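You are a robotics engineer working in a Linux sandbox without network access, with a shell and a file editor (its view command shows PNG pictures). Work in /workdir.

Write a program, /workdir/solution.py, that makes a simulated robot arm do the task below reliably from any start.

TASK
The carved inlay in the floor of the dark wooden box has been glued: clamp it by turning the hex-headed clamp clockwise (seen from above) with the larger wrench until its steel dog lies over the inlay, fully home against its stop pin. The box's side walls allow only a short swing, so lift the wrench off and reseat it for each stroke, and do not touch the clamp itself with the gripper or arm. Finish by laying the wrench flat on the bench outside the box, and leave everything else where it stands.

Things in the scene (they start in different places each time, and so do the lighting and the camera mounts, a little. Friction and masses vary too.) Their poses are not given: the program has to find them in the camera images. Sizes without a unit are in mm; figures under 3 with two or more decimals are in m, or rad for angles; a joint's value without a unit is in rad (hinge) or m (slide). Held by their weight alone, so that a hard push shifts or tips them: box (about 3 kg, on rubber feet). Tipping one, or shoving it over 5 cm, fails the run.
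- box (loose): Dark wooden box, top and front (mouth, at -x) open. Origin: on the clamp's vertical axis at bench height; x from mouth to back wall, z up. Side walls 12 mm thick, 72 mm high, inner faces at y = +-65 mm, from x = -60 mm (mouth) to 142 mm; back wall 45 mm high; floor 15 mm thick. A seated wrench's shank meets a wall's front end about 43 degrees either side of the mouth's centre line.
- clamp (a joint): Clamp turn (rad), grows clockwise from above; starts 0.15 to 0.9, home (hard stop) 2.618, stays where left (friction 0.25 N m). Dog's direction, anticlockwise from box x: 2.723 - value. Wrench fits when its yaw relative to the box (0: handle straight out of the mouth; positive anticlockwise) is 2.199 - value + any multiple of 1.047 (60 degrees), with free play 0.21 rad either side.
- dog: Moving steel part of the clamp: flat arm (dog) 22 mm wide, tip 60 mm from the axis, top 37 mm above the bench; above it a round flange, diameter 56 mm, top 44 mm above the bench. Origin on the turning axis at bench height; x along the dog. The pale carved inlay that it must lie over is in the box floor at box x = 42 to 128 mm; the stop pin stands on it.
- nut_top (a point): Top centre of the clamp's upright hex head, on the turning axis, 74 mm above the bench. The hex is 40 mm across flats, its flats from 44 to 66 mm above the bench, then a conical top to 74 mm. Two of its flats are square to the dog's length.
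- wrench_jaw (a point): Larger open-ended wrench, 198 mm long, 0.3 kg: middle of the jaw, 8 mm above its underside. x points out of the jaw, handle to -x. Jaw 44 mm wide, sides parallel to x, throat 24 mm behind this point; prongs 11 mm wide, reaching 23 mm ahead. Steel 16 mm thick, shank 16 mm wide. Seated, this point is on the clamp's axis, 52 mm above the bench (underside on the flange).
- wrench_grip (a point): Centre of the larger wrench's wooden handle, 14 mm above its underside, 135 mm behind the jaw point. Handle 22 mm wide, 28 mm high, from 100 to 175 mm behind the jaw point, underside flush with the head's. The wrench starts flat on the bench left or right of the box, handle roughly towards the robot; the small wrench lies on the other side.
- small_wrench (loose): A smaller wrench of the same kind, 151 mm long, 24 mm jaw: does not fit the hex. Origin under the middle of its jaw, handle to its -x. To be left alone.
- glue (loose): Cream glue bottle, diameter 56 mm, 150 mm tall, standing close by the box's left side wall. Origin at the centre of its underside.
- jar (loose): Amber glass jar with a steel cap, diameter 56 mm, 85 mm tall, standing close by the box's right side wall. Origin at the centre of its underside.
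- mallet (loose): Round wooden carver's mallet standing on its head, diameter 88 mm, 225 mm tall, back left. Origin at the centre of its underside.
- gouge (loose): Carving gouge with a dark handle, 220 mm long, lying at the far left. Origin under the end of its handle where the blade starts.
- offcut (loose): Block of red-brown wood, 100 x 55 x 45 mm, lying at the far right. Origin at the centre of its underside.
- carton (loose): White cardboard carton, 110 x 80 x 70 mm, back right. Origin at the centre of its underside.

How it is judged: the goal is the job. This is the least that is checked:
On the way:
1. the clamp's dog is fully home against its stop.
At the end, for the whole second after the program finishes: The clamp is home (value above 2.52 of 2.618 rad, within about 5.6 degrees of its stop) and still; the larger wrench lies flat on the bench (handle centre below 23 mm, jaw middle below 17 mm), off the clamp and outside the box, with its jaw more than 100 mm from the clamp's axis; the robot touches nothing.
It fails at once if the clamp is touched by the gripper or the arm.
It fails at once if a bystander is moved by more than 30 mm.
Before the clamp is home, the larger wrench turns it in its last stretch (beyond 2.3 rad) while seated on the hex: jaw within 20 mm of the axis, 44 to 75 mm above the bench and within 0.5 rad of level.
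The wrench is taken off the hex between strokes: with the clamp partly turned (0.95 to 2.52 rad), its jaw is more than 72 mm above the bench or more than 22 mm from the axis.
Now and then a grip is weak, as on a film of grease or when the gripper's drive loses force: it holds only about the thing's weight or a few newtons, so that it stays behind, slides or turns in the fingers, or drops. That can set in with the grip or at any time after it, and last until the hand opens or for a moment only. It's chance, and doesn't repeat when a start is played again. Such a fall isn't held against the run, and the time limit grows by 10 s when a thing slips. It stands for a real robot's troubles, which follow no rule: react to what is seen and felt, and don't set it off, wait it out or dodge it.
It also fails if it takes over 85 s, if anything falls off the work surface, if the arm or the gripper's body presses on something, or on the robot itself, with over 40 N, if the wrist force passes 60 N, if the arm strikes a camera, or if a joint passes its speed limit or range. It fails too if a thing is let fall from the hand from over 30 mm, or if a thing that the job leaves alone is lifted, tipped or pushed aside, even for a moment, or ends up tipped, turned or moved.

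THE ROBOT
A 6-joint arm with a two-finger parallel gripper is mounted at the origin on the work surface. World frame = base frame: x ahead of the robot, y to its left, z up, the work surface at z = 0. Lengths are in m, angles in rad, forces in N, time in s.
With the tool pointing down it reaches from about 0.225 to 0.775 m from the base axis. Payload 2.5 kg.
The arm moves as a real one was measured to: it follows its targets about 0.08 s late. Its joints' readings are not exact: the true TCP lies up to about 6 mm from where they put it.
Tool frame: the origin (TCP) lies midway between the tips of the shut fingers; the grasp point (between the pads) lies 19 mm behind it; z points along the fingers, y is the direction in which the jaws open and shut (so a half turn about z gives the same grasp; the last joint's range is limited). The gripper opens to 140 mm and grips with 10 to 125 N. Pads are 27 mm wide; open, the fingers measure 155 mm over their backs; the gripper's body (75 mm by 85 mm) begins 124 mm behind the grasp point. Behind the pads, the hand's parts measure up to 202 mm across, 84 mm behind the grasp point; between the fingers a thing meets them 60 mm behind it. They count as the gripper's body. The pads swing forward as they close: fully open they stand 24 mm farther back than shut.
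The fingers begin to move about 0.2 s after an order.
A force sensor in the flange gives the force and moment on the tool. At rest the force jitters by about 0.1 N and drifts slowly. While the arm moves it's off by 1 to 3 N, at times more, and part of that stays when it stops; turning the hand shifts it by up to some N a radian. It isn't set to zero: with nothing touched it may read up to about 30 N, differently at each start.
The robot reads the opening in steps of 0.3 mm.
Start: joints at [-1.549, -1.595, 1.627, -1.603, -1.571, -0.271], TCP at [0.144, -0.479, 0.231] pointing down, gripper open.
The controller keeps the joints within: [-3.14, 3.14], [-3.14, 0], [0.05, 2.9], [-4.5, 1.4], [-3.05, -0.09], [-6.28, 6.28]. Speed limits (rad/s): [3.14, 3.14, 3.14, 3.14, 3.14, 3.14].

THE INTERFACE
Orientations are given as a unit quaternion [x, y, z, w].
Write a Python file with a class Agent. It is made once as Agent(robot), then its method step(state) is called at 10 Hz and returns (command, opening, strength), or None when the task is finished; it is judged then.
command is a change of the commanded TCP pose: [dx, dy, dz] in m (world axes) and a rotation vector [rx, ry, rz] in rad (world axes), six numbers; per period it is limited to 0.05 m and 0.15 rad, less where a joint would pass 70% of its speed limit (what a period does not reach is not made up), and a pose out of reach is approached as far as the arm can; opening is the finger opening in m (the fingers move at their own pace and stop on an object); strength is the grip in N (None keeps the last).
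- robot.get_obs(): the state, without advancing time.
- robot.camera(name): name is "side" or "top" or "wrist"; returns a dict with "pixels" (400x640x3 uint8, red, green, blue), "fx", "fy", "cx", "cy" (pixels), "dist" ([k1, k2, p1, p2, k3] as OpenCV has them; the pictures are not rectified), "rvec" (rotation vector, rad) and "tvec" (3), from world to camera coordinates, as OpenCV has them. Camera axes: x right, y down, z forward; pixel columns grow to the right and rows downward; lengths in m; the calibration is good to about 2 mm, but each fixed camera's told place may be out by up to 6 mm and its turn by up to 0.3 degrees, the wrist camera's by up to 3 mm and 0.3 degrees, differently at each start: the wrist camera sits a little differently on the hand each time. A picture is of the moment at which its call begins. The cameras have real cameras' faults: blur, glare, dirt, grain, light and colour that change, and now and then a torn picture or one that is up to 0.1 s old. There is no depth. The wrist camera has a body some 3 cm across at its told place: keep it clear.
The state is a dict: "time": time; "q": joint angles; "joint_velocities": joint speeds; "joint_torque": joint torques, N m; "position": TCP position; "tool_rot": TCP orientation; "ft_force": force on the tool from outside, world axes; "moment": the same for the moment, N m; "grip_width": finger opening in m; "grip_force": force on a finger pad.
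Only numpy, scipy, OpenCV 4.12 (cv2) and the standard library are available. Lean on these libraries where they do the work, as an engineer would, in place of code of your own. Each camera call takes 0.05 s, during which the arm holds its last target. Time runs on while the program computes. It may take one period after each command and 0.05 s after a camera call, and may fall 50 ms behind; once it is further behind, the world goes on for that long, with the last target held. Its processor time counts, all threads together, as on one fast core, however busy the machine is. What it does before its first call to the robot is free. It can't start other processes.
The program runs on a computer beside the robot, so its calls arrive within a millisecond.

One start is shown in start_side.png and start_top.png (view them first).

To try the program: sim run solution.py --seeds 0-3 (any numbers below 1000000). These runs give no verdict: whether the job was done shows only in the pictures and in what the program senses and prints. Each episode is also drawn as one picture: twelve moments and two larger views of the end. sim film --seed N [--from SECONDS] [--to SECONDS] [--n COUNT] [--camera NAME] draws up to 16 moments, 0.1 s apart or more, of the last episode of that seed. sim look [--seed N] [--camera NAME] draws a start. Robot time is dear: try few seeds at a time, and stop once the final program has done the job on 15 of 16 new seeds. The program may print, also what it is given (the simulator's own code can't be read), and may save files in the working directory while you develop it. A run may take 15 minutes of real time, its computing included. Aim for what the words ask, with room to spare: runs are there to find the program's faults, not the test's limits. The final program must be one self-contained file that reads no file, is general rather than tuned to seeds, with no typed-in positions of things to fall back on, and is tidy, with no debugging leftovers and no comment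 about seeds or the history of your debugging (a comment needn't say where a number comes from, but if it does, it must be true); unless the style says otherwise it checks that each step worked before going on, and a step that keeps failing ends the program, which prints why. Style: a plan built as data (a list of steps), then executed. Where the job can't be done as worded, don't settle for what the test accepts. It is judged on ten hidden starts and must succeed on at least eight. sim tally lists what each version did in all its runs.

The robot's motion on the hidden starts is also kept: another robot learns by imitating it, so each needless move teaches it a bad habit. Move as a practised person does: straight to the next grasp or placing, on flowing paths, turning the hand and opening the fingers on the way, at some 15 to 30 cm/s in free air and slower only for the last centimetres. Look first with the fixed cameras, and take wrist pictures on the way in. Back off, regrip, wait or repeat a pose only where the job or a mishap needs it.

View /workdir/start_side.png

View /workdir/start_top.png

```bash
cd /workdir; ls -la; sim --help; sim run --help; sim look --help; sim film --help; nproc; python3 -c "import matplotlib, PIL"; python3 --version
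```

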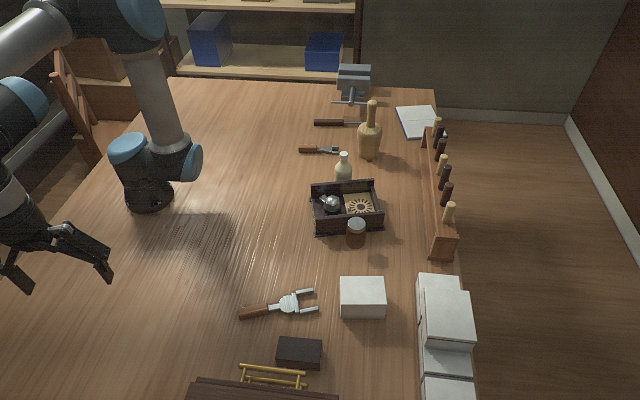

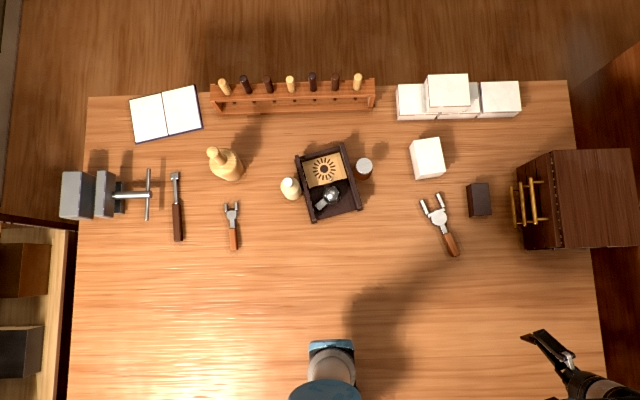

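```text
total 756
drwxr-xr-x  3 agent agent   4096 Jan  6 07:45 .
drwxr-xr-x 23 root  root    4096 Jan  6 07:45 ..
drwxr-xr-x  2 agent agent   4096 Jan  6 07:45 pics
-rw-r--r--  1 agent agent 424043 Jan  1  1970 start_side.png
-rw-r--r--  1 agent agent 332517 Jan  1  1970 start_top.png
usage: sim [-h] {run,look,film,tally} ...

positional arguments:
  {run,look,film,tally}

options:
  -h, --help            show this help message and exit
usage: sim run [-h] [--seeds SEEDS] [--film] program

positional arguments:
  program

options:
  -h, --help     show this help message and exit
  --seeds SEEDS
  --film
usage: sim look [-h] [--seed SEED] [--camera CAMERA]

options:
  -h, --help       show this help message and exit
  --seed SEED
  --camera CAMERA
usage: sim film [-h] [--seed SEED] [--from START] [--to STOP] [--n N]
                [--camera CAMERA]

options:
  -h, --help       show this help message and exit
  --seed SEED
  --from START
  --to STOP
  --n N
  --camera CAMERA
4
Python 3.13.15
Traceback (most recent call last):
  File "<string>", line 1, in <module>
    import matplotlib, PIL
ModuleNotFoundError: No module named 'matplotlib'
```

```bash
cd /workdir; mkdir -p d; cat > grab.py <<'E'
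import pickle, numpy as np, time, os
class Agent:
    def __init__(s, robot):
        s.r=robot
    def step(s, st):
        o={n:s.r.camera(n) for n in ('top','side','wrist')}
        o['st']=st
        k=len([f for f in os.listdir('/workdir/d') if f.startswith('s')])
        pickle.dump(o,open('/workdir/d/s%d.pk'%k,'wb'))
        if k==0:
            print(st)
            for n in ('top','side','wrist'): print(n,{a:b for a,b in o[n].items() if a!='pixels'})
        return None
E
time sim run grab.py --seeds 0-1; ls d pics; sim look --seed 2 --camera top; sim tally
```

```text
seed 0: ran (1.45 s)
  peaks (forces smoothed over 0.04 s; joint_speed as a share of its limit): {'wrist_N': 0.02, 'joint_speed': 0.0}
seed 1: ran (1.45 s)
  peaks (forces smoothed over 0.04 s; joint_speed as a share of its limit): {'wrist_N': 0.02, 'joint_speed': 0.0}
  printed:
    {'time': 0.0, 'q': array([-1.549296, -1.594488,  1.6272  , -1.603512, -1.5708  , -0.271284]), 'joint_velocities': array([-0.0008391 ,  0.00022049, -0.0007203 ,  0.00019572,  0.00135615,
            0.0008096 ]), 'joint_torque': array([  0.04815858, -22.53192422, -23.65308286,  -2.65893036,
             0.03641091,   0.04298046]), 'position': array([ 0.14432418, -0.4787314 ,  0.23119428]), 'tool_rot': array([ 8.02688974e-01, -5.96397863e-01, -3.23544951e-07,  2.57711787e-06]), 'ft_force': array([  2.4163579 , -16.35103752,  -7.2942777 ]), 'moment': array([ 0.03936294, -0.01147741,  0.04629854]), 'grip_force': 0.0, 'grip_width': 0.140112}
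    top {'fx': 392.41, 'fy': 391.91, 'cx': 322.59, 'cy': 199.52, 'dist': array([-5.412e-02,  6.110e-02, -9.800e-04, -9.000e-05, -2.060e-02]), 'rvec': array([ 2.10112877, -2.1441575 ,  0.19502201]), 'tvec': array([0.01514382, 0.58672688, 1.14137984])}
    side {'fx': 384.85, 'fy': 384.85, 'cx': 319.5, 'cy': 199.5, 'dist': array([-0.,  0.,  0.,  0.,  0.]), 'rvec': array([ 2.35904496,  0.13099992, -0.08183937]), 'tvec': array([-0.58104163,  0.01009795,  1.25206085])}
    wrist {'fx': 223.76666666666665, 'fy': 239.73333333333335, 'cx': 310.8, 'cy': 195.5, 'dist': array([0., 0., 0., 0., 0.]), 'rvec': array([-0.45004815,  3.05808991,  0.33476722]), 'tvec': array([0.01142886, 0.45983804, 0.56942338])}
2 run
d:
s0.pk
s1.pk

pics:
picture: /workdir/pics/look_1.png
version 1, grab.py: 2 runs, on seeds 0-1; peak wrist force 0 N, highest fall 0 mm, largest shift of a thing to be left alone 0 mm
The program as it stands hasn't run.

real	0m3.346s
user	0m0.027s
sys	0m0.000s
```

```bash
cd /workdir; sim run grab.py --seeds 2-11 | grep -v peaks| head -30; cat > v.py <<'E'
import pickle,cv2,numpy as np
from scipy.spatial.transform import Rotation as R
np.set_printoptions(precision=4,suppress=True)
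T=[];S=[]
for k in range(12):
    try:o=pickle.load(open(f'd/s{k}.pk','rb'))
    except: continue
    for n in('top','side','wrist'):
        c=o[n];Rm=cv2.Rodrigues(c['rvec'])[0];p=-Rm.T@c['tvec']
        if n=='wrist':
            Rt=R.from_quat(o['st']['tool_rot']).as_matrix()
            print(n,Rt.T@(p-o['st']['position']),(Rt.T@Rm.T).ravel(),c['fx'],c['dist'])
        else: print(n,p,c['fx'])
    T.append(cv2.resize(o['top']['pixels'][110:280,180:500,::-1],None,fx=2,fy=2,interpolation=cv2.INTER_CUBIC))
    if k==0: cv2.imwrite('w.png',o['wrist']['pixels'][:,:,::-1])
while len(T)<12:T.append(T[0]*0)
cv2.imwrite('t.png',np.vstack([np.hstack(T[i:i+3]) for i in range(0,12,3)]))
E
python3 v.py
```

```text
seed 2: ran (1.45 s)
seed 3: ran (1.45 s)
seed 4: ran (1.45 s)
seed 5: ran (1.45 s)
seed 6: ran (1.45 s)
seed 7: ran (1.45 s)
seed 8: ran (1.45 s)
seed 9: ran (1.45 s)
seed 10: ran (1.45 s)
seed 11: ran (1.45 s)
10 run
top [0.3658 0.0023 1.2302] 392.41
side [ 0.6988 -0.796   0.8851] 384.85
wrist [ 0.0722 -0.0115 -0.2252] [-0.0005 -0.9763 -0.2165  1.     -0.0006  0.0007 -0.0008 -0.2165  0.9763] 223.76666666666665 [0. 0. 0. 0. 0.]
top [ 0.3833 -0.0083  1.2091] 392.41
side [ 0.6993 -0.8104  0.8706] 384.85
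wrist [ 0.0722 -0.0115 -0.2252] [-0.0005 -0.9763 -0.2164  1.     -0.0007  0.0007 -0.0008 -0.2164  0.9763] 223.76666666666665 [0. 0. 0. 0. 0.]
top [0.3773 0.0193 1.2355] 392.41
side [ 0.6951 -0.7921  0.9068] 384.85
wrist [ 0.0722 -0.0115 -0.2252] [-0.0005 -0.9763 -0.2164  1.     -0.0006  0.0007 -0.0008 -0.2164  0.9763] 223.76666666666665 [0. 0. 0. 0. 0.]
top [0.3758 0.0142 1.2213] 392.41
side [ 0.6819 -0.7994  0.8905] 384.85
wrist [ 0.0722 -0.0115 -0.2252] [-0.0005 -0.9763 -0.2165  1.     -0.0007  0.0007 -0.0008 -0.2165  0.9763] 223.76666666666665 [0. 0. 0. 0. 0.]
top [ 0.3669 -0.0108  1.2336] 392.41
side [ 0.7145 -0.8232  0.8996] 384.85
wrist [ 0.0722 -0.0115 -0.2252] [-0.0005 -0.9763 -0.2164  1.     -0.0006  0.0007 -0.0008 -0.2164  0.9763] 223.76666666666665 [0. 0. 0. 0. 0.]
top [0.3903 0.0025 1.2364] 392.41
side [ 0.6788 -0.7865  0.8713] 384.85
wrist [ 0.0722 -0.0115 -0.2252] [-0.0005 -0.9763 -0.2165  1.     -0.0007  0.0007 -0.0008 -0.2165  0.9763] 223.76666666666665 [0. 0. 0. 0. 0.]
top [0.3978 0.0108 1.2261] 392.41
side [ 0.7139 -0.8087  0.9092] 384.85
wrist [ 0.0722 -0.0115 -0.2252] [-0.0005 -0.9763 -0.2165  1.     -0.0006  0.0007 -0.0008 -0.2165  0.9763] 223.76666666666665 [0. 0. 0. 0. 0.]
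top [ 0.403  -0.0118  1.2237] 392.41
side [ 0.6994 -0.8098  0.8839] 384.85
wrist [ 0.0722 -0.0115 -0.2252] [-0.0004 -0.9763 -0.2165  1.     -0.0006  0.0006 -0.0008 -0.2165  0.9763] 223.76666666666665 [0. 0. 0. 0. 0.]
top [0.3762 0.0016 1.2349] 392.41
side [ 0.7124 -0.7938  0.8933] 384.85
wrist [ 0.0722 -0.0115 -0.2252] [-0.0005 -0.9763 -0.2164  1.     -0.0006  0.0006 -0.0008 -0.2164  0.9763] 223.76666666666665 [0. 0. 0. 0. 0.]
top [ 0.3626 -0.0071  1.2142] 392.41
side [ 0.6808 -0.8146  0.8911] 384.85
wrist [ 0.0722 -0.0115 -0.2252] [-0.0005 -0.9763 -0.2165  1.     -0.0006  0.0007 -0.0008 -0.2165  0.9763] 223.76666666666665 [0. 0. 0. 0. 0.]
top [ 0.3728 -0.0058  1.2408] 392.41
side [ 0.706  -0.8125  0.9132] 384.85
wrist [ 0.0722 -0.0115 -0.2252] [-0.0005 -0.9763 -0.2165  1.     -0.0006  0.0007 -0.0008 -0.2165  0.9763] 223.76666666666665 [0. 0. 0. 0. 0.]
top [ 0.4026 -0.0074  1.2405] 392.41
side [ 0.7163 -0.7915  0.9096] 384.85
wrist [ 0.0722 -0.0115 -0.2252] [-0.0005 -0.9763 -0.2164  1.     -0.0007  0.0007 -0.0008 -0.2164  0.9763] 223.76666666666665 [0. 0. 0. 0. 0.]
```

View /workdir/t.png

View /workdir/w.png

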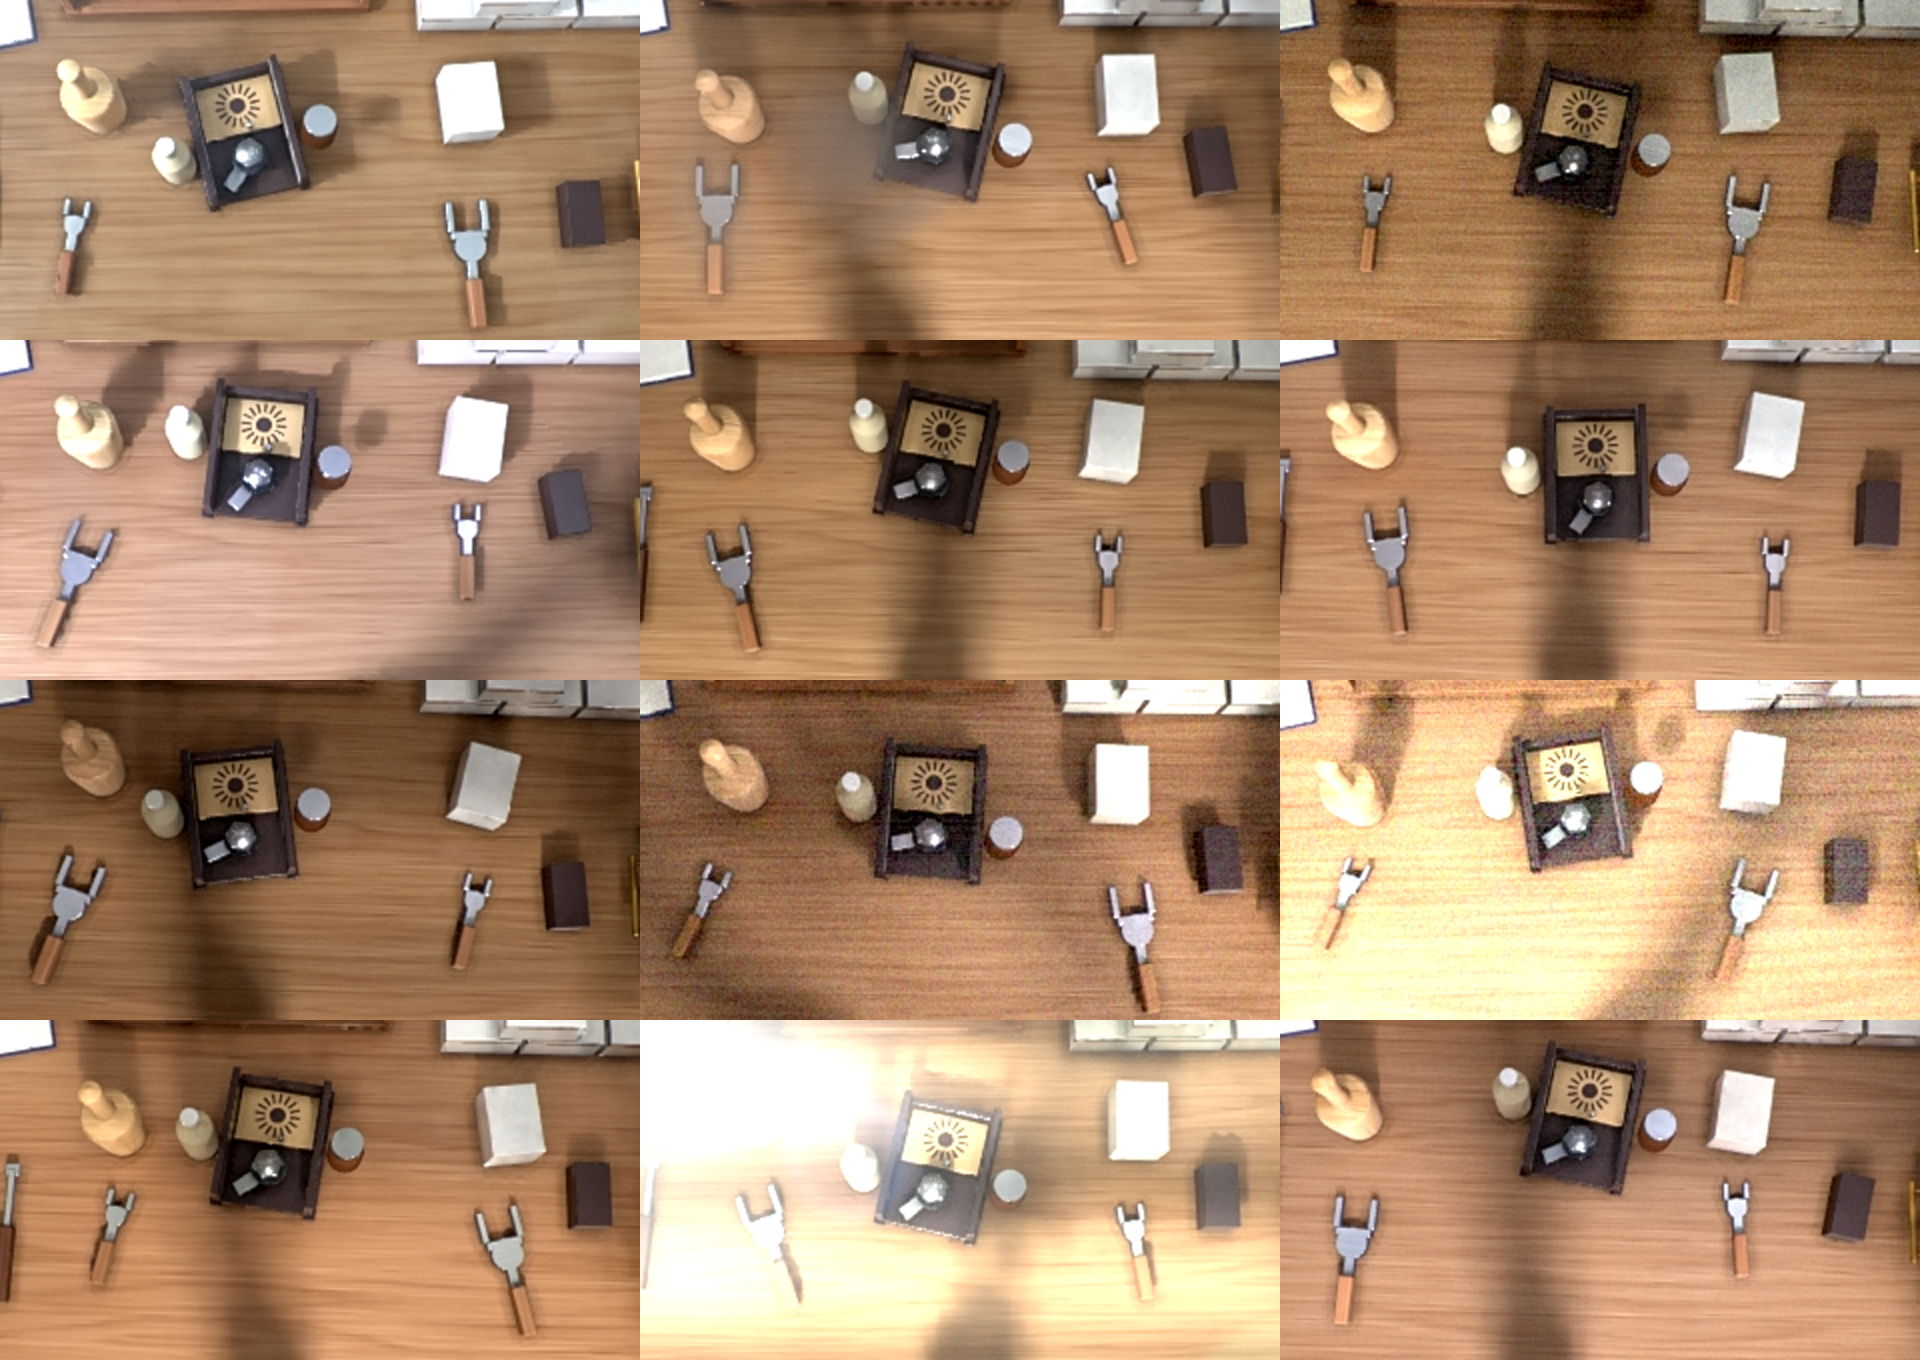

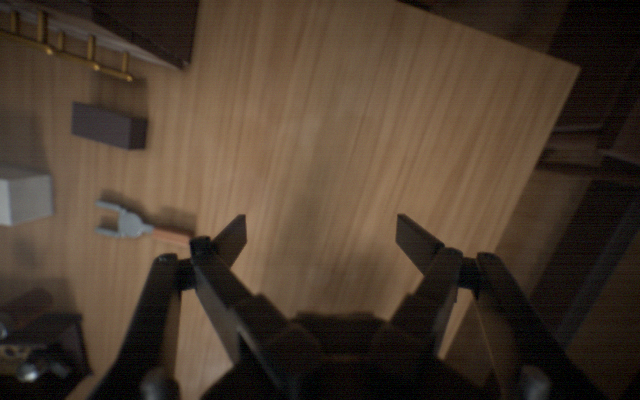

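```bash
cd /workdir; cat > v2.py <<'E'
import pickle,cv2,numpy as np
def ortho(c,x0,x1,y0,y1,z,res):
    xs=np.arange(x1,x0,-res);ys=np.arange(y1,y0,-res)
    X,Y=np.meshgrid(xs,ys,indexing='ij')
    P=np.stack([X,Y,X*0+z],-1).reshape(-1,3)
    K=np.array([[c['fx'],0,c['cx']],[0,c['fy'],c['cy']],[0,0,1]])
    uv=cv2.projectPoints(P,c['rvec'],c['tvec'],K,c['dist'])[0].reshape(*X.shape,2).astype('f')
    return cv2.remap(c['pixels'][:,:,::-1],uv,None,cv2.INTER_CUBIC)
if __name__=='__main__':
  T=[]
  for k in (0,1,7,8,10):
    o=pickle.load(open(f'd/s{k}.pk','rb'))
    T.append(np.hstack([ortho(o[n],.3,.75,-.5,.5,.016,.00125) for n in('top','side')]))
  cv2.imwrite('t.png',np.vstack(T))
E
python3 v2.py
```

View /workdir/t.png

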